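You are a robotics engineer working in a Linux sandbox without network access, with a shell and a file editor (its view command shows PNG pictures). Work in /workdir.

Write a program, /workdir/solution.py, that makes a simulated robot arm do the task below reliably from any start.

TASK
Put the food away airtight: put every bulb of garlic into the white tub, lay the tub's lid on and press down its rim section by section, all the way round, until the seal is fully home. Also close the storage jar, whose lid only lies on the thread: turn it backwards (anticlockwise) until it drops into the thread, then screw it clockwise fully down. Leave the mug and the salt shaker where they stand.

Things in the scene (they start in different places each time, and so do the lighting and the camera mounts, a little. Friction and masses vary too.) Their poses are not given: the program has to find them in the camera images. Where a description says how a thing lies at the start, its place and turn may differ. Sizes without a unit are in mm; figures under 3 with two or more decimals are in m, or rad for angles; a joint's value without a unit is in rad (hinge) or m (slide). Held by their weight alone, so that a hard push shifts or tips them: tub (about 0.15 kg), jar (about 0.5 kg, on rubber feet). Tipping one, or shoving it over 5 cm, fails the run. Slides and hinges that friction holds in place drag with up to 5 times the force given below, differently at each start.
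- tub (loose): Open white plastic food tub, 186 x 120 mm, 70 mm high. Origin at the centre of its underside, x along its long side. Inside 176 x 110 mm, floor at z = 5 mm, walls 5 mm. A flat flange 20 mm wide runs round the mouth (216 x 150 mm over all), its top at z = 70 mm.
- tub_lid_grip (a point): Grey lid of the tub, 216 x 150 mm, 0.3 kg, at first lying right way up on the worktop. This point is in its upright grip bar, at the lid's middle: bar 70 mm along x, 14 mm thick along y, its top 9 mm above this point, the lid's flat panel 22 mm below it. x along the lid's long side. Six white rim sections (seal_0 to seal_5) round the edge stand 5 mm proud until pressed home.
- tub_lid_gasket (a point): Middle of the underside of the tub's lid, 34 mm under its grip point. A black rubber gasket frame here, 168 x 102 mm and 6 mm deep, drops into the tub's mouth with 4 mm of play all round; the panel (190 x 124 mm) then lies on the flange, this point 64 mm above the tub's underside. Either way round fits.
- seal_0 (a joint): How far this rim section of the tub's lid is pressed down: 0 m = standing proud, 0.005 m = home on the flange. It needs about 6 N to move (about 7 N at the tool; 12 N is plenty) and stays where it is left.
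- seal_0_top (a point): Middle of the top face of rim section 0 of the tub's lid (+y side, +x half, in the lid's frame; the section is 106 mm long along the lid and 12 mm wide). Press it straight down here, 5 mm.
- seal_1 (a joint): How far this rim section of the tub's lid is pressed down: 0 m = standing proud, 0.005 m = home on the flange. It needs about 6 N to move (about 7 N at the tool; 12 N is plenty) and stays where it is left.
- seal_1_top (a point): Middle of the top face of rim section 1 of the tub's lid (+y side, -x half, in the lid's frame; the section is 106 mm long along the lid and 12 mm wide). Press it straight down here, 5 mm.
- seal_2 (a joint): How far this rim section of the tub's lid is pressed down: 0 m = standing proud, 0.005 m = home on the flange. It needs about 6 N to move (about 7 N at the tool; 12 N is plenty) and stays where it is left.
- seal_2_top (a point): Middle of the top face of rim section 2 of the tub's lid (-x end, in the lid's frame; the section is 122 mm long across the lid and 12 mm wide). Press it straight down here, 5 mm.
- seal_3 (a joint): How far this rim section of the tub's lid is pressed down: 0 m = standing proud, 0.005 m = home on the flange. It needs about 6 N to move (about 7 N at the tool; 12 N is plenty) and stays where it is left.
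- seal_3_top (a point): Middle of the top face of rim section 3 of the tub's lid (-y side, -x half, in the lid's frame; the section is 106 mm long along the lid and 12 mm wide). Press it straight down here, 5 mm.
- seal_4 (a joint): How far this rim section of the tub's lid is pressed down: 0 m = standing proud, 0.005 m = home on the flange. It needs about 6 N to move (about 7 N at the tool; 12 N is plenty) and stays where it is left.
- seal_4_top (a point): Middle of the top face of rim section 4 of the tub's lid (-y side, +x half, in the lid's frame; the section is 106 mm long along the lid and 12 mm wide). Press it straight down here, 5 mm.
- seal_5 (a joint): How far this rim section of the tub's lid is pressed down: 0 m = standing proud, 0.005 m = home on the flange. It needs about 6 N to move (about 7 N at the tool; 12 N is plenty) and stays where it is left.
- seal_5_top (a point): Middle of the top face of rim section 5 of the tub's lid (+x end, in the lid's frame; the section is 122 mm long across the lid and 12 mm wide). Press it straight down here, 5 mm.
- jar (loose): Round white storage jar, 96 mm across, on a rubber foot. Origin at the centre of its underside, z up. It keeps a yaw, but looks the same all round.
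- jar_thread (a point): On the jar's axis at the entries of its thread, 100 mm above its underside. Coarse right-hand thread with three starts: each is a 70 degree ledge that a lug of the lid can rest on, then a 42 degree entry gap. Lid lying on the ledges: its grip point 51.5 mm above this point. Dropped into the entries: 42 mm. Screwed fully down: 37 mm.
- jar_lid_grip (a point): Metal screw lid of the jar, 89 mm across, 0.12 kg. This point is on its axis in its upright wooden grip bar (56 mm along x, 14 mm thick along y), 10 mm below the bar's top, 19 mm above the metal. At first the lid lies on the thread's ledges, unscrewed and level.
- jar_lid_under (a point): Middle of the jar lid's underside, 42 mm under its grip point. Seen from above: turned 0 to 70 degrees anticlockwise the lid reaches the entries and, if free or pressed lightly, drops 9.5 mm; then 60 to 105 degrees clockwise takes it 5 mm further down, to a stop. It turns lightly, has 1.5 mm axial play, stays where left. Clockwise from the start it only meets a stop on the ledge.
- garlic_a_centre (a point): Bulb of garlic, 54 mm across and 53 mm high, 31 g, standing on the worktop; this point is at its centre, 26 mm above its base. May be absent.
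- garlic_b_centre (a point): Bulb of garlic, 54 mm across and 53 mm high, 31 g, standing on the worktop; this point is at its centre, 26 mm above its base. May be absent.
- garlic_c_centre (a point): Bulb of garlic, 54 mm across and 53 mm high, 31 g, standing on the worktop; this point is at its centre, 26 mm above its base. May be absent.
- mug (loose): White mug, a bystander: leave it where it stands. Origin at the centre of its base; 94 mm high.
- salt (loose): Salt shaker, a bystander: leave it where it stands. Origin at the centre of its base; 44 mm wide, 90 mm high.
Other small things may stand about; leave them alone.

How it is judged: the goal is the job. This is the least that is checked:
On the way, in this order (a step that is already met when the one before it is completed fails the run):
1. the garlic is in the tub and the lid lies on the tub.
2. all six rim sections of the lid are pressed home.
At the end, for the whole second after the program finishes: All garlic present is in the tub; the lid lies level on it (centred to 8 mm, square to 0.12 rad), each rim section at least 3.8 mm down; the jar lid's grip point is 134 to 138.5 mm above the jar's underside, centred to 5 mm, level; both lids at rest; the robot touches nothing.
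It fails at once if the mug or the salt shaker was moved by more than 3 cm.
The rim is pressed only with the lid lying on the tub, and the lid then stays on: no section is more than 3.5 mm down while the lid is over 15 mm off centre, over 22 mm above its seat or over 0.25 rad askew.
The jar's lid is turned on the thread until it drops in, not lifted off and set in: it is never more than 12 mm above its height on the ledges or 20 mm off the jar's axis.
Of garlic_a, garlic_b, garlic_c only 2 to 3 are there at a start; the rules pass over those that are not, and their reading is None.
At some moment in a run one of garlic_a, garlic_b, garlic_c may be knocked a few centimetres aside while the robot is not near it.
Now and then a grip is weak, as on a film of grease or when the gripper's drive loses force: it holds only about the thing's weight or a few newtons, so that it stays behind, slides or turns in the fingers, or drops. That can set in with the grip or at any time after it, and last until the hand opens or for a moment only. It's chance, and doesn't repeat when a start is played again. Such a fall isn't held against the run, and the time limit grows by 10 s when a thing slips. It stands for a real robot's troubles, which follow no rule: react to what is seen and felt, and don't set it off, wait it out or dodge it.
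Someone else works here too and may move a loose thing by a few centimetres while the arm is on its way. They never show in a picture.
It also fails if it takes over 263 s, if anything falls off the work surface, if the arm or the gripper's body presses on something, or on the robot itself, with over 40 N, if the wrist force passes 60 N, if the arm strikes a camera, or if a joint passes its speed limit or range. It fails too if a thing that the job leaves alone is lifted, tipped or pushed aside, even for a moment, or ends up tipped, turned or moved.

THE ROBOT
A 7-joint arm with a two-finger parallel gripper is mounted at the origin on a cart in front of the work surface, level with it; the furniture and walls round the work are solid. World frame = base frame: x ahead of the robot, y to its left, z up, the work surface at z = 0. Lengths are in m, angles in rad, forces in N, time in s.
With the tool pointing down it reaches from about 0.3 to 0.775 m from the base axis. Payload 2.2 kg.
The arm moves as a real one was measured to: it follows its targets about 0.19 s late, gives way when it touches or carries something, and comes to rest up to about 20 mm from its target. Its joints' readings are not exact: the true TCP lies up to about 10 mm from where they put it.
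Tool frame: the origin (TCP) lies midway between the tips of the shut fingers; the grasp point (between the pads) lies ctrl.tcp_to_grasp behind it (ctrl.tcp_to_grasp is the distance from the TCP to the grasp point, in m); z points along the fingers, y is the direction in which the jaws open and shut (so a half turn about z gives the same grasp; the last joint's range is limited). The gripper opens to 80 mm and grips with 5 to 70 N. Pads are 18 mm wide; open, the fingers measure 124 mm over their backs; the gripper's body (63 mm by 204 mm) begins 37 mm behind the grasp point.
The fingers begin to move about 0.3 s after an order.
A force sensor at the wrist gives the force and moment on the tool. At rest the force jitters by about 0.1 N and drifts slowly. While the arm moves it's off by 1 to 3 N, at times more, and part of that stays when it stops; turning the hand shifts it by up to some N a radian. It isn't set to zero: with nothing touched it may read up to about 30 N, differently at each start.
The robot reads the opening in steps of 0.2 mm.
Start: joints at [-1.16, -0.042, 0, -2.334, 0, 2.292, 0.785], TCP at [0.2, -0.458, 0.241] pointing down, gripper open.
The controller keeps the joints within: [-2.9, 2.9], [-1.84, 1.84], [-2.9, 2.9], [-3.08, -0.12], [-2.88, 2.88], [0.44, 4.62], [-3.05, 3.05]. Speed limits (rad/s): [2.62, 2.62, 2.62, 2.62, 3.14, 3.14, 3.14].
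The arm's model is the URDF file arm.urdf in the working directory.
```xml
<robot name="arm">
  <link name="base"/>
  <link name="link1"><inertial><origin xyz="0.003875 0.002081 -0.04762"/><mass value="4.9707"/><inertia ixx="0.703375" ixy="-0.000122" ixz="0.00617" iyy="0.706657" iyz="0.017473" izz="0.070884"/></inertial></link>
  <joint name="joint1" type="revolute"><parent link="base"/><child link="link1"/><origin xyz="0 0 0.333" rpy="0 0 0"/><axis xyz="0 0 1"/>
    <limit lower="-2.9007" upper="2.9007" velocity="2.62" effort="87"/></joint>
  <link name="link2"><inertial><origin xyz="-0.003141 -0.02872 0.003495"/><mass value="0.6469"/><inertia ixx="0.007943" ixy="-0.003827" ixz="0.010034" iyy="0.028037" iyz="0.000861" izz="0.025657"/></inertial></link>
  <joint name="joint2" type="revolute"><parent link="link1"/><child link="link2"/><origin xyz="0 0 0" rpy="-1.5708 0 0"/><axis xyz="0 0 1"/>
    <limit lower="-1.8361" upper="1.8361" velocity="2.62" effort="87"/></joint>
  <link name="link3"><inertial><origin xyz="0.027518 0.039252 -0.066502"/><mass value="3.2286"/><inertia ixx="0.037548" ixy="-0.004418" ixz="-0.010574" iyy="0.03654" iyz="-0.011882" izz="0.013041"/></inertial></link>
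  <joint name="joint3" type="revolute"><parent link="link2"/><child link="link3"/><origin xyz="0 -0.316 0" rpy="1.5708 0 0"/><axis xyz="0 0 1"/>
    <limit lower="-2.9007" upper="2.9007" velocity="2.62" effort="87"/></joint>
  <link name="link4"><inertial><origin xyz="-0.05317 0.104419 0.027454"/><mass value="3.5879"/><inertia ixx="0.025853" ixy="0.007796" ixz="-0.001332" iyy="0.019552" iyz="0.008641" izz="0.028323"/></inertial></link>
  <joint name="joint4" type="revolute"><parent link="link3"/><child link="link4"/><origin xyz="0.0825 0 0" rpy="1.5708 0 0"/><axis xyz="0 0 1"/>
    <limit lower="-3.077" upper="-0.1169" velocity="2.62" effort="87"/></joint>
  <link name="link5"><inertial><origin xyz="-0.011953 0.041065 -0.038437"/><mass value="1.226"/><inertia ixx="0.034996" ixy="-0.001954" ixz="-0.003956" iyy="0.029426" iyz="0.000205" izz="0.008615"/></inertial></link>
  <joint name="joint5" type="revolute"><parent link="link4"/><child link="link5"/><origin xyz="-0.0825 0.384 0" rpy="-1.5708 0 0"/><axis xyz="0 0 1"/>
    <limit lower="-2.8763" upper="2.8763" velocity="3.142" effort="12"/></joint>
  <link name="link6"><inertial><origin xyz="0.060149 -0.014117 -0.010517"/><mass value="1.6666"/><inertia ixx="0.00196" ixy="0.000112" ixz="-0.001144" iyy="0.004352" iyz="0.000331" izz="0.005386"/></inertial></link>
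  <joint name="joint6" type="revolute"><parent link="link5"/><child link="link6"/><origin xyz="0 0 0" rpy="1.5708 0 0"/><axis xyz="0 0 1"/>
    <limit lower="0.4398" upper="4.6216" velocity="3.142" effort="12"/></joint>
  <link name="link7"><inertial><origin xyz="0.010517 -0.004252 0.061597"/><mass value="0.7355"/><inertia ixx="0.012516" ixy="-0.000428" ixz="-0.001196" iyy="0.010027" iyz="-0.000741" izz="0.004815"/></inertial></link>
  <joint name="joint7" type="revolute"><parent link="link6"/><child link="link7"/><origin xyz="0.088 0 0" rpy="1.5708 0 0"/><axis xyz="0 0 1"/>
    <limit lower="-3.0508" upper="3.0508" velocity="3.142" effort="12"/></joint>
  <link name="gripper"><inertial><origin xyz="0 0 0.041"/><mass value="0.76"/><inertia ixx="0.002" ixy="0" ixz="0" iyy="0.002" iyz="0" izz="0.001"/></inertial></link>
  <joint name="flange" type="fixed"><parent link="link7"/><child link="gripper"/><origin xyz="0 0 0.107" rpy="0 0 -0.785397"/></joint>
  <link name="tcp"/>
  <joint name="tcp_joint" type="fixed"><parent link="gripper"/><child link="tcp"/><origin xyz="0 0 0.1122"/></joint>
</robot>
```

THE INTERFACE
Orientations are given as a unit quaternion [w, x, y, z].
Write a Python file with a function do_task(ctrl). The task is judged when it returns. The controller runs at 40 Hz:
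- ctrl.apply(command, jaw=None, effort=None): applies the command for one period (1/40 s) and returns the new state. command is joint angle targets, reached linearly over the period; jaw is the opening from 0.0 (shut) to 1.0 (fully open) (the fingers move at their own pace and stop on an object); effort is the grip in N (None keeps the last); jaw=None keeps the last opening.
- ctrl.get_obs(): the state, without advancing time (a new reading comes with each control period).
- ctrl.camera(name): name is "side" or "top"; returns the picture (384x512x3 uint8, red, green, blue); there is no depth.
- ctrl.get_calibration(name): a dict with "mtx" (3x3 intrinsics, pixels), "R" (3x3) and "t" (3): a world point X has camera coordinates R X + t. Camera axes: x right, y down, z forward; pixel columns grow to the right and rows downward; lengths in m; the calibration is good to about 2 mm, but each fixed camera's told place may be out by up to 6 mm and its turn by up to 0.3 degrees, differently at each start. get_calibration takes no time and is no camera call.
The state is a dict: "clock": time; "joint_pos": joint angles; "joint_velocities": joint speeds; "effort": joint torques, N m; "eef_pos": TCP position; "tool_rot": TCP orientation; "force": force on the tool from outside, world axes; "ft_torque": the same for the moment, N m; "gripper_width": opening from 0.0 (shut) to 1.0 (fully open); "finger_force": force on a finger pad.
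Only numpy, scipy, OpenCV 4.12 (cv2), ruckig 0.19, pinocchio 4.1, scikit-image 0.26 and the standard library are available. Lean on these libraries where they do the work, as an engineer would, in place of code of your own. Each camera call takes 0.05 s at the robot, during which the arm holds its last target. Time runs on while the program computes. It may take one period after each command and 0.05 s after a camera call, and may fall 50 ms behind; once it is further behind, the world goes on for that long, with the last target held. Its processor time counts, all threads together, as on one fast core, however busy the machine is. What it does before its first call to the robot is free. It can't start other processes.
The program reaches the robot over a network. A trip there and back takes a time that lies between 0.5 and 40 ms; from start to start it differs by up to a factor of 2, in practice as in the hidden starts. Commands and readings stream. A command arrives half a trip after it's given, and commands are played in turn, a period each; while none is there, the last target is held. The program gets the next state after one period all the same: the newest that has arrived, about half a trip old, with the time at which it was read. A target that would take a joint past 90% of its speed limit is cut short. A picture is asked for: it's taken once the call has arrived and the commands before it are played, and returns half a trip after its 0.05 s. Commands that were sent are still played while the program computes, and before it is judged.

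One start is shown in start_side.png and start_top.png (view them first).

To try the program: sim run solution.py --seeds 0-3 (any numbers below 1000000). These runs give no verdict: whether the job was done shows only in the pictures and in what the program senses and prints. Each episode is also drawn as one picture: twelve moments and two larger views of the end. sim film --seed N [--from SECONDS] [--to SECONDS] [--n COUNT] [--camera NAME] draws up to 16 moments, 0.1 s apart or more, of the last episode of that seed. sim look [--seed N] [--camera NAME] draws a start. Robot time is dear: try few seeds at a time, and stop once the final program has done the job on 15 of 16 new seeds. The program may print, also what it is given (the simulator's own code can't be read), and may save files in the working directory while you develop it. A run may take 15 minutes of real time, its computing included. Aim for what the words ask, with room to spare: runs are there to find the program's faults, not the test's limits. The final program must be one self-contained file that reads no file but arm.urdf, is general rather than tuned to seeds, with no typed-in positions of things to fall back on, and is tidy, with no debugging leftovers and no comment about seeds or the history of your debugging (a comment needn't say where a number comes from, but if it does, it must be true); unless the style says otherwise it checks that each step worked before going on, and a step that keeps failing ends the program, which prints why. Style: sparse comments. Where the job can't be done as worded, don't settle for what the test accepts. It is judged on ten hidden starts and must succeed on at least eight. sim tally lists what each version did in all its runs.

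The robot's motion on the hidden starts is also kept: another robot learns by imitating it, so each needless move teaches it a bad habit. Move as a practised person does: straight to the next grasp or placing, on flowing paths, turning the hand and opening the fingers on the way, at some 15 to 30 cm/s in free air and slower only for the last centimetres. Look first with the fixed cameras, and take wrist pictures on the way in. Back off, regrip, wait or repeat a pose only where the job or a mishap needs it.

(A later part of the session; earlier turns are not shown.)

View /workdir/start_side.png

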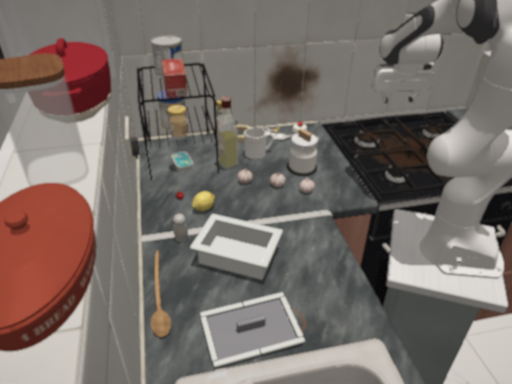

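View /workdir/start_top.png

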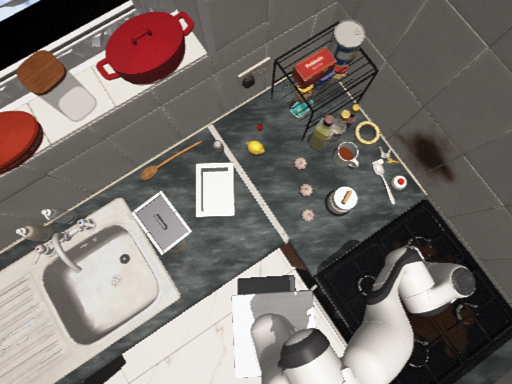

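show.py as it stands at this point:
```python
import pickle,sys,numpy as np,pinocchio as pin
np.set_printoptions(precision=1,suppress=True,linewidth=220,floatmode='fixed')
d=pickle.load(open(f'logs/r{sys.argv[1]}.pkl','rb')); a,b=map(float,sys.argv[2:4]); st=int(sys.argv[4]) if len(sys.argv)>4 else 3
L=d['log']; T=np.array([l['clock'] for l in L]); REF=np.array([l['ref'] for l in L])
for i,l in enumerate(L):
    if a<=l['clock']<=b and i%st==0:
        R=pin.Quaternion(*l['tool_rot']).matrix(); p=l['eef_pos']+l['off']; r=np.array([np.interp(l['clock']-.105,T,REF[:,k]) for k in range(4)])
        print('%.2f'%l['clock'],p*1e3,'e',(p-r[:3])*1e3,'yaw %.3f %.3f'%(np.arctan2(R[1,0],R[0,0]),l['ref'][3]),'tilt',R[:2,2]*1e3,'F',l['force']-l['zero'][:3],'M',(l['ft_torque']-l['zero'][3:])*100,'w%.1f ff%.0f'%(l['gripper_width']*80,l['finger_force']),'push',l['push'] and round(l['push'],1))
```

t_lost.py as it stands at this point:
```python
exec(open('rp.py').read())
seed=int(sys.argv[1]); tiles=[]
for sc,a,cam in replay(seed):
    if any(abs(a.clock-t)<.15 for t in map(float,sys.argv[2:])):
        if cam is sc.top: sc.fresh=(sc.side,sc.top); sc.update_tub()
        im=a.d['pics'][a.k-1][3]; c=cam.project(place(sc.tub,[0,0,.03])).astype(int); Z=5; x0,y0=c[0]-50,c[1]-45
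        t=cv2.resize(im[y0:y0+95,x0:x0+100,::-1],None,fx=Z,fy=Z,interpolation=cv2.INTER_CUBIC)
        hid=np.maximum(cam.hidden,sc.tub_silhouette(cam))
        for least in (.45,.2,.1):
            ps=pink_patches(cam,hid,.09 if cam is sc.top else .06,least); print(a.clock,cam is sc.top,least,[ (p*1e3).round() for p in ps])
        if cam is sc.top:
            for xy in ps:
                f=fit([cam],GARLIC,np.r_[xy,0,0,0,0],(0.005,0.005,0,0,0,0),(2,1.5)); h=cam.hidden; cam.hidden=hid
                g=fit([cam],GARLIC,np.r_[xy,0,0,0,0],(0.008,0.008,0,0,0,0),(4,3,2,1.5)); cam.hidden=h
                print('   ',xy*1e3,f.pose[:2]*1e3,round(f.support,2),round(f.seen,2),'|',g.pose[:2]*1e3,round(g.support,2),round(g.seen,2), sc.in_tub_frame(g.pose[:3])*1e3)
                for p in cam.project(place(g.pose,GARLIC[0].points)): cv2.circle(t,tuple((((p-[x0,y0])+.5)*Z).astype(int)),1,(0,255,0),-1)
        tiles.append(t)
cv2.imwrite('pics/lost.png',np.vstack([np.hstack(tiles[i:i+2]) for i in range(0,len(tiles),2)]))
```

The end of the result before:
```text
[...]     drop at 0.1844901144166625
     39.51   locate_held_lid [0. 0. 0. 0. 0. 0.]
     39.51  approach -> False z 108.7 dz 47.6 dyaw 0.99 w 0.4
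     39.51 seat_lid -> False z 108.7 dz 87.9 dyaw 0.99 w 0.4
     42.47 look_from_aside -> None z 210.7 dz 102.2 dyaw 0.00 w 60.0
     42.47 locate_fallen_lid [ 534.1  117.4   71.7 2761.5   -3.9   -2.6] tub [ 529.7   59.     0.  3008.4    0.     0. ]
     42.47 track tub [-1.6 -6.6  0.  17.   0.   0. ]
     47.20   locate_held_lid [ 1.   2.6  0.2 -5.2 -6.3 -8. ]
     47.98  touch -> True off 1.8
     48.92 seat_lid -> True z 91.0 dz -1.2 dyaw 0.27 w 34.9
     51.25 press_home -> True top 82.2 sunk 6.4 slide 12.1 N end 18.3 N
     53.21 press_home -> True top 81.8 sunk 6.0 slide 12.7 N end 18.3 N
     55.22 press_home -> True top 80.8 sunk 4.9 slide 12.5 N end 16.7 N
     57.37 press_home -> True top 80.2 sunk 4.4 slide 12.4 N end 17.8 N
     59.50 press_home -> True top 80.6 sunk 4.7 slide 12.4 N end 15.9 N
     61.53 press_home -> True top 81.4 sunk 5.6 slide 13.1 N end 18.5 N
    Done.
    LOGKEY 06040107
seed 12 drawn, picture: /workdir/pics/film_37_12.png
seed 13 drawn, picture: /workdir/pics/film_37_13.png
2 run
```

View /workdir/pics/film_37_12.png

View /workdir/pics/film_37_13.png

```bash
cd /workdir && python show.py 12 11.6 14.0 3 | cut -c1-170; python show.py 13 2.8 6.4 3 | cut -c1-170; sed -i 's/hid=np.maximum(cam.hidden,sc.tub_silhouette(cam))/hid=np.maximum(cam.hidden,sc.tub_silhouette(cam)); cw=cam.without(hid)/; s/ps=pink_patches(cam,hid,.09 if cam is sc.top else .06,least)/ps=[p for p,_ in pink_patches(cw,.09 if cam is sc.top else .06,least)]/' t_lost.py; python t_lost.py 12 32.5 35.45
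```

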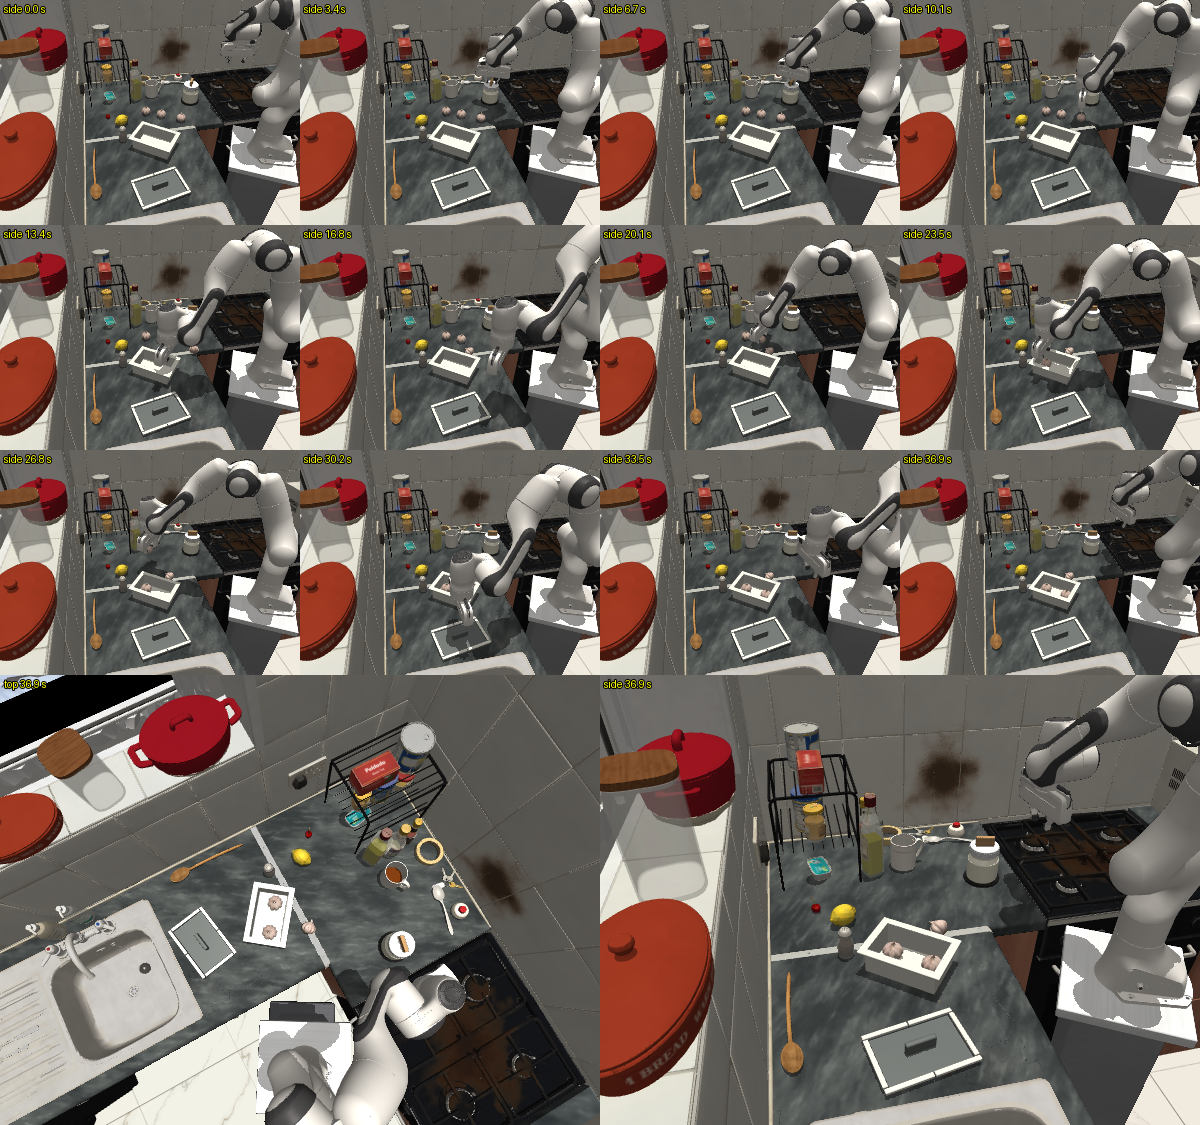

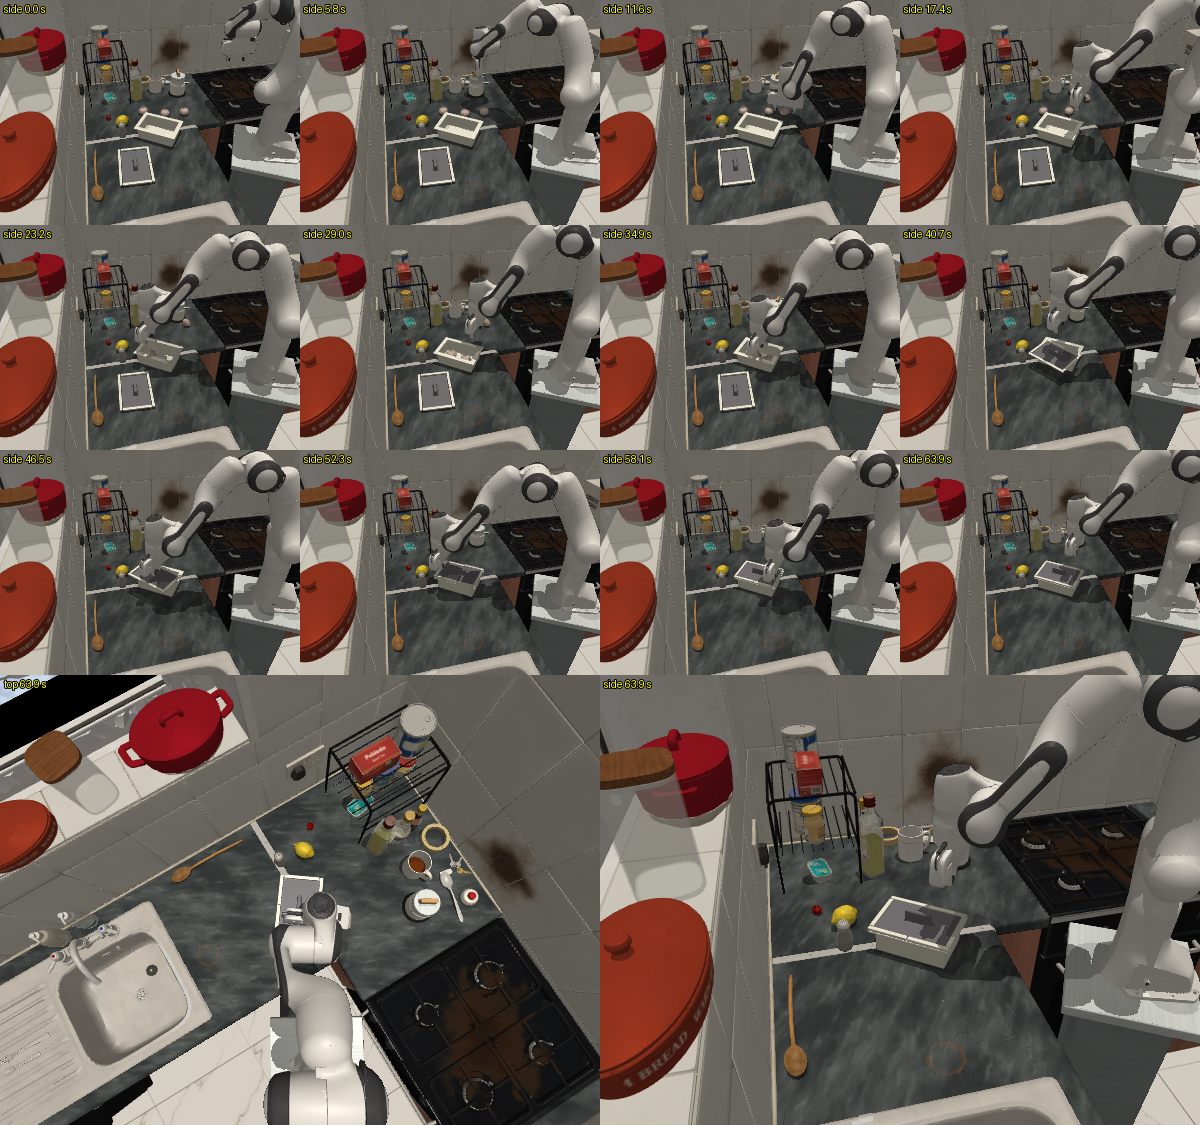

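```text
11.67 [ 435.1 -101.9   49.5] e [ 1.0 -0.5 -0.9] yaw 0.128 0.131 tilt [ 2.1 -0.6] F [-0.3 -0.9 -1.0] M [-9.0 -1.7  1.4] w51.1 ff25 push None
11.74 [ 435.4 -101.9   66.7] e [ 1.3 -0.6  0.2] yaw 0.128 0.131 tilt [ 3.2 -0.8] F [-1.6  0.1 -1.0] M [-9.2 -1.2  1.2] w51.1 ff25 push None
11.82 [ 435.4 -101.9   84.2] e [ 1.3 -0.6  1.1] yaw 0.128 0.129 tilt [ 4.3 -1.1] F [-1.2 -1.2 -1.9] M [-9.4 -3.0  1.5] w51.1 ff25 push None
11.89 [ 435.2 -101.3  100.7] e [ 1.0 -0.7  1.7] yaw 0.129 0.124 tilt [ 4.7 -1.2] F [-0.2 -1.5 -1.3] M [-16.6  -1.0   2.2] w51.1 ff25 push None
11.97 [435.1 -98.0 114.7] e [ 0.5 -0.7  1.9] yaw 0.129 0.114 tilt [ 4.9 -1.1] F [-0.4 -2.4 -0.2] M [-22.2   0.4   1.6] w51.1 ff25 push None
12.04 [435.4 -90.4 124.4] e [ 0.0 -0.5  1.7] yaw 0.122 0.100 tilt [ 4.6 -1.0] F [-1.0 -3.0 -0.2] M [-22.2   0.0   2.6] w51.1 ff25 push None
12.12 [436.2 -78.2 129.1] e [-0.4 -0.1  1.1] yaw 0.109 0.081 tilt [ 3.6 -0.7] F [-0.7 -1.7  0.8] M [-21.4   0.5   3.0] w51.1 ff25 push None
12.19 [437.5 -61.5 130.0] e [-0.9  0.3  0.2] yaw 0.091 0.060 tilt [ 1.9 -0.3] F [-1.8 -1.8 -1.0] M [-18.5   0.4   4.2] w51.1 ff25 push None
12.27 [439.6 -41.6 129.5] e [-0.8  0.7 -0.5] yaw 0.071 0.038 tilt [ 0.4 -0.0] F [-1.4 -1.7  0.6] M [-12.2  -1.0   3.6] w51.1 ff25 push None
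12.34 [441.9 -20.4 129.3] e [-0.7  1.1 -0.7] yaw 0.049 0.016 tilt [-0.0 -0.0] F [-0.0 -1.1 -2.3] M [-6.9 -1.9  5.0] w51.1 ff25 push None
12.42 [444.4   0.5 129.5] e [-0.6  1.1 -0.5] yaw 0.027 -0.006 tilt [ 0.2 -0.0] F [-1.6 -0.6 -2.2] M [-7.5 -1.9  4.8] w51.1 ff25 push None
12.49 [446.8  21.2 129.9] e [-0.4  0.9 -0.1] yaw 0.005 -0.028 tilt [0.7 0.0] F [ 0.1 -0.5  0.1] M [-8.3 -2.0  5.6] w51.1 ff25 push None
12.57 [449.1  41.8 130.3] e [-0.3  0.7  0.3] yaw -0.018 -0.051 tilt [1.2 0.1] F [-0.6  0.6 -0.7] M [-8.6 -2.4  6.4] w53.1 ff0 push None
12.64 [451.4  62.5 130.7] e [-0.2  0.5  0.7] yaw -0.040 -0.072 tilt [1.7 0.2] F [-0.5 -1.1 -0.2] M [-8.8 -1.7  7.5] w59.5 ff0 push None
12.72 [453.6  83.4 130.9] e [-0.2  0.5  0.9] yaw -0.062 -0.093 tilt [2.0 0.3] F [-1.7  0.0 -1.8] M [-7.4 -2.7  7.9] w66.7 ff0 push None
12.79 [455.7 103.8 130.9] e [-0.3  0.9  0.9] yaw -0.083 -0.109 tilt [2.0 0.4] F [-1.5 -0.5  0.7] M [ 0.1 -2.6  7.7] w68.8 ff0 push None
12.87 [457.5 121.6 130.2] e [-0.4  1.3  0.9] yaw -0.102 -0.121 tilt [1.9 0.5] F [-0.4 -0.4  1.3] M [ 5.4 -3.4  8.8] w63.4 ff0 push None
13.10 [461.0 148.6 114.6] e [ 0.4  2.3 -1.6] yaw -0.133 -0.132 tilt [-3.3 -1.1] F [-0.6  0.7 -0.2] M [ 7.4 -1.8  9.6] w40.7 ff0 push None
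13.18 [461.6 149.1 108.9] e [ 0.8  1.8 -2.1] yaw -0.133 -0.132 tilt [-4.0 -1.3] F [ 0.3 -1.0 -1.7] M [-6.6 -0.9  2.9] w33.3 ff0 push None
13.25 [461.5 148.2 104.2] e [ 0.7  0.5 -1.5] yaw -0.133 -0.132 tilt [-4.0 -1.4] F [ 1.0 -2.1 -0.6] M [-9.8 -0.8  2.3] w25.8 ff0 push None
13.32 [461.0 147.7  98.8] e [ 0.2  0.0 -0.5] yaw -0.134 -0.132 tilt [-2.7 -1.0] F [ 0.9 -0.7 -0.6] M [-11.1  -0.1   1.4] w18.4 ff0 push None
13.40 [460.4 147.5  90.3] e [-0.4 -0.2  0.5] yaw -0.134 -0.132 tilt [-1.5 -0.6] F [-0.1 -0.6 -0.6] M [-11.6   0.7   2.0] w11.0 ff0 push None
13.47 [459.9 147.3  78.9] e [-0.9 -0.4  0.7] yaw -0.134 -0.132 tilt [-1.4 -0.6] F [-0.1 -1.7 -1.3] M [-10.7   1.1   2.1] w3.5 ff0 push None
13.55 [459.5 147.2  66.6] e [-1.3 -0.5  0.3] yaw -0.134 -0.132 tilt [-2.1 -0.9] F [ 0.2 -1.9 -1.0] M [-9.4  0.9  2.2] w0.7 ff0 push None
13.62 [459.7 147.2  55.2] e [-1.2 -0.4 -0.3] yaw -0.134 -0.132 tilt [-2.8 -1.1] F [ 0.1 -1.2 -1.9] M [-9.2  0.7  1.6] w0.4 ff0 push None
13.70 [460.0 147.3  46.9] e [-0.8 -0.3 -0.8] yaw -0.134 -0.132 tilt [-3.1 -1.2] F [-0.8 -1.9 -2.1] M [-9.0 -0.4  1.8] w0.4 ff0 push None
13.78 [460.6 147.5  43.2] e [-0.2 -0.2 -0.9] yaw -0.134 -0.132 tilt [-2.8 -1.1] F [ 0.1 -1.4 -2.0] M [-9.6  0.6  1.9] w0.4 ff0 push None
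13.85 [461.0 147.6  42.8] e [ 0.2 -0.0 -0.4] yaw -0.134 -0.132 tilt [-1.6 -0.8] F [ 0.3 -1.3 -0.5] M [-8.1 -1.6  2.2] w0.4 ff0 push None
13.93 [461.2 147.7  42.9] e [ 0.3  0.0 -0.3] yaw -0.134 -0.132 tilt [-1.1 -0.6] F [ 0.1 -0.8 -0.7] M [-8.8 -0.6  1.8] w4.5 ff0 push None
14.00 [461.2 147.7  42.9] e [ 0.3  0.0 -0.3] yaw -0.134 -0.132 tilt [-1.1 -0.6] F [ 0.1 -1.0 -0.8] M [-9.1 -0.2  1.4] w11.2 ff0 push None
2.83 [ 526.3 -373.8  138.4] e [-0.7 -0.2 -0.4] yaw -1.176 -1.172 tilt [-2.1  1.3] F [-0.8  0.4 -0.9] M [-1.8  7.0 -0.6] w42.0 ff0 push None
2.91 [ 526.4 -373.9  136.3] e [-0.6 -0.3 -0.2] yaw -1.176 -1.172 tilt [-1.9  1.1] F [-0.8  0.5 -1.0] M [-2.7  7.1 -0.7] w42.0 ff0 push None
2.98 [ 526.5 -374.0  134.0] e [-0.5 -0.3 -0.2] yaw -1.176 -1.172 tilt [-1.9  1.2] F [-0.4  0.6 -1.3] M [-2.3  8.1  0.4] w42.0 ff0 push None
3.06 [ 526.8 -374.2  132.6] e [-0.2 -0.5  0.6] yaw -1.176 -1.172 tilt [-1.0  0.5] F [-1.5  0.5  3.1] M [-1.5 29.0  1.4] w42.0 ff2 push None
3.22 [ 527.2 -374.8  132.7] e [ 0.1 -1.1  0.1] yaw -1.175 -1.172 tilt [ 1.5 -1.3] F [-0.7  0.8  1.1] M [ 5.2 16.5  0.1] w42.0 ff1 push None
3.29 [ 527.1 -374.8  132.8] e [ 0.1 -1.2 -0.3] yaw -1.175 -1.172 tilt [ 1.6 -1.4] F [-0.5  0.5  0.3] M [1.9 8.4 0.9] w42.0 ff1 push None
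3.37 [ 527.2 -374.8  132.8] e [ 0.2 -1.1 -0.4] yaw -1.175 -1.172 tilt [ 1.6 -1.3] F [-0.6  0.5  0.1] M [-3.1 10.1  1.0] w42.0 ff1 push None
3.44 [ 527.1 -374.8  132.8] e [ 0.1 -1.1 -0.4] yaw -1.175 -1.172 tilt [ 1.4 -1.3] F [-0.8 -0.1 -0.6] M [-8.1 13.4 -0.2] w39.2 ff0 push None
3.52 [ 527.1 -374.6  132.8] e [ 0.1 -0.9 -0.4] yaw -1.174 -1.172 tilt [ 1.1 -1.0] F [-0.6  0.6 -1.2] M [-0.2  5.4 -0.4] w32.9 ff0 push None
3.59 [ 527.1 -374.3  132.7] e [ 0.1 -0.7 -0.5] yaw -1.174 -1.172 tilt [ 0.4 -0.5] F [-0.6  0.6 -0.9] M [-2.3 14.1  0.6] w25.6 ff0 push None
3.67 [ 526.9 -374.3  132.6] e [-0.1 -0.6 -0.6] yaw -1.174 -1.172 tilt [-0.1 -0.2] F [-2.4 -0.5  0.7] M [-24.2  57.4   4.1] w18.2 ff1 push None
3.74 [ 526.7 -374.2  132.5] e [-0.3 -0.6 -0.7] yaw -1.174 -1.172 tilt [-0.8  0.2] F [-1.0  0.7 -0.9] M [-11.7  17.0   1.7] w13.8 ff35 push None
3.82 [ 526.7 -374.2  132.5] e [-0.3 -0.6 -0.7] yaw -1.174 -1.171 tilt [-0.8  0.2] F [-1.0  0.3 -0.6] M [-11.2  19.1  -1.9] w13.8 ff35 push 3.0
3.89 [ 526.6 -374.2  132.4] e [-0.4 -0.5 -0.3] yaw -1.174 -1.162 tilt [-1.0  0.3] F [-0.7  0.1  0.6] M [-12.7  14.3  -1.2] w13.8 ff35 push 3.0
3.97 [ 526.5 -374.1  132.1] e [-0.5 -0.4 -0.4] yaw -1.170 -1.133 tilt [-1.4  0.6] F [-1.3  0.5  3.3] M [-7.8 27.6 -8.3] w13.8 ff35 push 3.0
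4.04 [ 526.5 -374.1  132.1] e [-0.5 -0.5 -0.2] yaw -1.148 -1.082 tilt [-1.4  0.6] F [-2.4  0.0  4.2] M [-14.0  40.0 -12.7] w13.8 ff35 push 3.0
4.12 [ 526.5 -374.1  132.1] e [-0.5 -0.5  0.0] yaw -1.103 -1.023 tilt [-1.4  0.6] F [-2.5 -0.5  4.9] M [-24.2  65.4 -13.3] w13.8 ff35 push 3.0
4.19 [ 526.4 -374.3  132.1] e [-0.6 -0.6 -0.0] yaw -1.045 -0.963 tilt [-1.4  0.5] F [-4.6  0.9  5.6] M [ -8.0 110.4 -17.2] w13.8 ff35 push 3.0
4.27 [ 526.2 -374.5  132.1] e [-0.8 -0.9  0.0] yaw -0.987 -0.903 tilt [-1.6  0.3] F [-5.8  0.4  6.3] M [  5.6 136.3 -20.8] w13.8 ff35 push 3.0
4.34 [ 526.0 -374.7  132.1] e [-1.0 -1.1  0.0] yaw -0.928 -0.843 tilt [-1.7  0.1] F [-5.4  0.5  5.7] M [-12.5 132.4 -22.1] w13.8 ff35 push 3.0
4.42 [ 525.9 -374.9  132.1] e [-1.1 -1.2  0.0] yaw -0.868 -0.783 tilt [-1.8 -0.0] F [-5.1 -1.1  5.6] M [-22.7 127.9 -22.3] w13.8 ff35 push 3.0
4.49 [ 525.8 -375.0  132.1] e [-1.2 -1.3  0.0] yaw -0.807 -0.723 tilt [-1.8 -0.1] F [-4.1 -1.3  4.7] M [-36.8 112.9 -25.0] w13.8 ff35 push 3.0
4.57 [ 525.7 -375.1  132.2] e [-1.3 -1.5  0.0] yaw -0.747 -0.663 tilt [-1.8 -0.2] F [-4.7 -1.6  5.0] M [-47.5 117.0 -25.1] w13.8 ff35 push 3.0
4.64 [ 525.6 -375.3  132.2] e [-1.4 -1.7  0.0] yaw -0.687 -0.603 tilt [-1.9 -0.4] F [-4.1 -1.3  3.4] M [-55.6 110.7 -26.8] w13.8 ff35 push 3.0
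4.72 [ 525.5 -375.5  132.2] e [-1.5 -1.8  0.0] yaw -0.627 -0.543 tilt [-2.0 -0.5] F [-4.5 -2.8  3.8] M [-68.1 101.8 -28.5] w13.8 ff35 push 3.0
4.79 [ 525.5 -375.5  132.2] e [-1.5 -1.9  0.0] yaw -0.566 -0.483 tilt [-2.0 -0.6] F [-4.1 -2.5  3.4] M [-74.5  95.0 -30.1] w13.8 ff35 push 3.0
4.87 [ 525.5 -375.5  132.3] e [-1.5 -1.9  0.0] yaw -0.506 -0.423 tilt [-1.9 -0.6] F [-3.7 -2.0  2.7] M [-76.4  87.1 -31.1] w13.8 ff35 push 3.0
4.94 [ 525.5 -375.5  132.3] e [-1.5 -1.9  0.1] yaw -0.447 -0.363 tilt [-1.9 -0.7] F [-3.4 -1.7  2.7] M [-49.5  84.2 -36.8] w13.8 ff35 push 3.0
5.02 [ 525.7 -375.5  132.4] e [-1.3 -1.9  0.1] yaw -0.387 -0.303 tilt [-1.3 -0.9] F [-1.5 -1.7  2.0] M [-37.6  38.6 -41.2] w13.8 ff35 push 3.0
5.09 [ 526.0 -375.2  132.4] e [-1.0 -1.5  0.1] yaw -0.327 -0.243 tilt [-0.9 -0.8] F [-0.6 -2.3  1.8] M [-38.0  37.2 -41.8] w13.8 ff35 push 3.0
5.17 [ 526.3 -374.8  132.4] e [-0.7 -1.2  0.0] yaw -0.267 -0.183 tilt [-0.6 -0.6] F [ 0.0 -0.6  2.9] M [-37.0  35.3 -42.2] w13.8 ff35 push 3.0
5.24 [ 526.5 -374.6  132.4] e [-0.5 -0.9  0.0] yaw -0.207 -0.123 tilt [-0.3 -0.5] F [-0.7 -0.7  1.9] M [-34.7  32.5 -42.4] w13.8 ff35 push 3.0
5.32 [ 526.6 -374.4  132.4] e [-0.4 -0.7  0.0] yaw -0.146 -0.063 tilt [-0.2 -0.4] F [-0.2 -1.1  2.6] M [-32.8  29.7 -43.6] w13.8 ff35 push 3.0
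5.39 [ 526.7 -374.3  132.4] e [-0.3 -0.7  0.0] yaw -0.086 -0.003 tilt [-0.2 -0.3] F [-0.5 -1.9  2.3] M [-31.3  27.9 -44.8] w13.8 ff35 push 3.0
5.47 [ 526.7 -374.3  132.4] e [-0.3 -0.7  0.0] yaw -0.026 0.057 tilt [-0.2 -0.3] F [-0.6  0.2  2.3] M [-30.3  27.5 -45.4] w13.8 ff35 push 3.0
5.54 [ 526.7 -374.3  132.4] e [-0.3 -0.7  0.0] yaw 0.034 0.117 tilt [-0.2 -0.3] F [-0.2 -0.9  3.2] M [-30.2  28.3 -44.8] w13.8 ff35 push 3.0
5.62 [ 526.7 -374.3  132.4] e [-0.3 -0.7  0.0] yaw 0.094 0.177 tilt [-0.2 -0.3] F [-0.6 -0.5  2.9] M [-31.5  29.4 -45.1] w13.8 ff35 push 3.0
5.69 [ 526.7 -374.3  132.4] e [-0.3 -0.7 -0.0] yaw 0.154 0.237 tilt [-0.2 -0.3] F [-0.1 -1.1  2.6] M [-32.4  29.5 -44.5] w13.8 ff35 push 3.0
5.77 [ 526.7 -374.3  132.4] e [-0.3 -0.6  0.0] yaw 0.215 0.296 tilt [-0.2 -0.3] F [ 0.5 -1.2  2.2] M [-32.0  30.1 -44.1] w13.8 ff35 push 3.0
5.84 [ 526.7 -374.3  132.4] e [-0.3 -0.6 -0.0] yaw 0.274 0.343 tilt [-0.2 -0.3] F [ 0.1 -0.3  3.6] M [-33.1  31.2 -43.6] w13.8 ff35 push 3.0
5.92 [ 526.7 -374.3  132.4] e [-0.3 -0.6 -0.0] yaw 0.328 0.369 tilt [-0.2 -0.3] F [ 0.1 -1.0  3.6] M [-33.0  30.0 -40.9] w13.8 ff35 push 3.0
5.99 [ 526.7 -374.3  132.4] e [-0.3 -0.6  0.0] yaw 0.361 0.375 tilt [-0.2 -0.3] F [ 0.4 -0.8  4.1] M [-33.5  30.8 -40.2] w13.8 ff35 push 3.0
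6.07 [ 526.7 -374.3  132.4] e [-0.3 -0.6  0.0] yaw 0.371 0.376 tilt [-0.2 -0.3] F [ 0.4 -1.2  3.5] M [-33.9  31.2 -41.3] w13.8 ff35 push 3.0
6.14 [ 526.7 -374.3  132.4] e [-0.3 -0.6 -0.0] yaw 0.372 0.376 tilt [-0.2 -0.3] F [ 0.0 -1.0  3.3] M [-33.9  31.8 -43.6] w13.8 ff35 push 3.0
6.22 [ 526.7 -374.2  132.4] e [-0.3 -0.6 -0.0] yaw 0.372 0.376 tilt [-0.2 -0.3] F [ 0.2 -1.2  3.5] M [-35.4  32.2 -43.1] w13.8 ff35 push 3.0
6.29 [ 526.7 -374.2  132.4] e [-0.3 -0.6  0.0] yaw 0.372 0.371 tilt [-0.2 -0.3] F [ 0.3 -1.2  3.1] M [-37.8  30.2 -44.4] w13.8 ff35 push 3.0
6.37 [ 526.7 -374.2  132.4] e [-0.3 -0.6  0.0] yaw 0.372 0.349 tilt [-0.2 -0.3] F [ 0.3 -1.4  3.2] M [-39.0  29.2 -41.6] w13.8 ff35 push 3.0
32.4583 False 0.45 [array([480., -16.])]
32.4583 False 0.2 [array([480., -16.]), array([692., 135.]), array([ 446., -480.]), array([ 467., -533.])]
32.4583 False 0.1 [array([480., -16.]), array([692., 135.]), array([ 446., -480.]), array([ 467., -533.]), array([ 696., -349.]), array([205., 477.]), array([ 158., -613.]), array([ 551., -522.])]
32.5583 True 0.45 [array([479.,  -2.])]
32.5583 True 0.2 [array([479.,  -2.])]
32.5583 True 0.1 [array([479.,  -2.]), array([426., 603.]), array([ 543., -545.]), array([ 685., -282.])]
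    [479.46  -1.72] [478.42  -0.98] 0.45 1.0 | [478.19  -0.83] 0.48 1.0 [ 18.22 144.89   0.  ]
    [426.34 602.76] [426.35 602.75] 0.0 1.0 | [426.35 602.74] 0.0 1.0 [ 149.16 -446.58    0.  ]
    [ 543.28 -544.97] [ 544.68 -546.87] 0.22 1.0 | [ 553.59 -551.31] 0.52 1.0 [-129.09  680.63    0.  ]
    [ 685.48 -282.49] [ 682.84 -284.56] 0.28 1.0 | [ 686.6  -296.97] 0.3 1.0 [-227.42  410.98    0.  ]
35.4083 False 0.45 [array([480., -16.])]
35.4083 False 0.2 [array([480., -16.]), array([692., 135.]), array([ 447., -480.]), array([ 466., -533.])]
35.4083 False 0.1 [array([480., -16.]), array([692., 135.]), array([ 447., -480.]), array([ 466., -533.]), array([ 693., -349.]), array([216., 480.]), array([ 550., -521.])]
35.5083 True 0.45 [array([479.,  -2.])]
35.5083 True 0.2 [array([479.,  -2.])]
35.5083 True 0.1 [array([479.,  -2.]), array([428., 602.]), array([ 651., -312.]), array([ 543., -545.]), array([ 703., -331.])]
    [479.35  -1.82] [478.45  -0.85] 0.48 1.0 | [478.41  -0.74] 0.48 1.0 [ 18.   144.78   0.  ]
    [427.7  602.17] [427.7  602.16] 0.0 1.0 | [427.71 602.15] 0.0 1.0 [ 147.74 -446.18    0.  ]
    [ 651.2  -312.42] [ 653.16 -310.78] 0.2 1.0 | [ 657.11 -319.64] 0.23 1.0 [-201.17  437.34    0.  ]
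    [ 542.86 -545.3 ] [ 543.97 -546.77] 0.2 1.0 | [ 553.39 -551.63] 0.5 1.0 [-128.93  680.97    0.  ]
    [ 702.53 -331.17] [ 708.51 -334.45] 0.34 1.0 | [ 709.06 -334.96] 0.38 1.0 [-254.68  445.68    0.  ]
```

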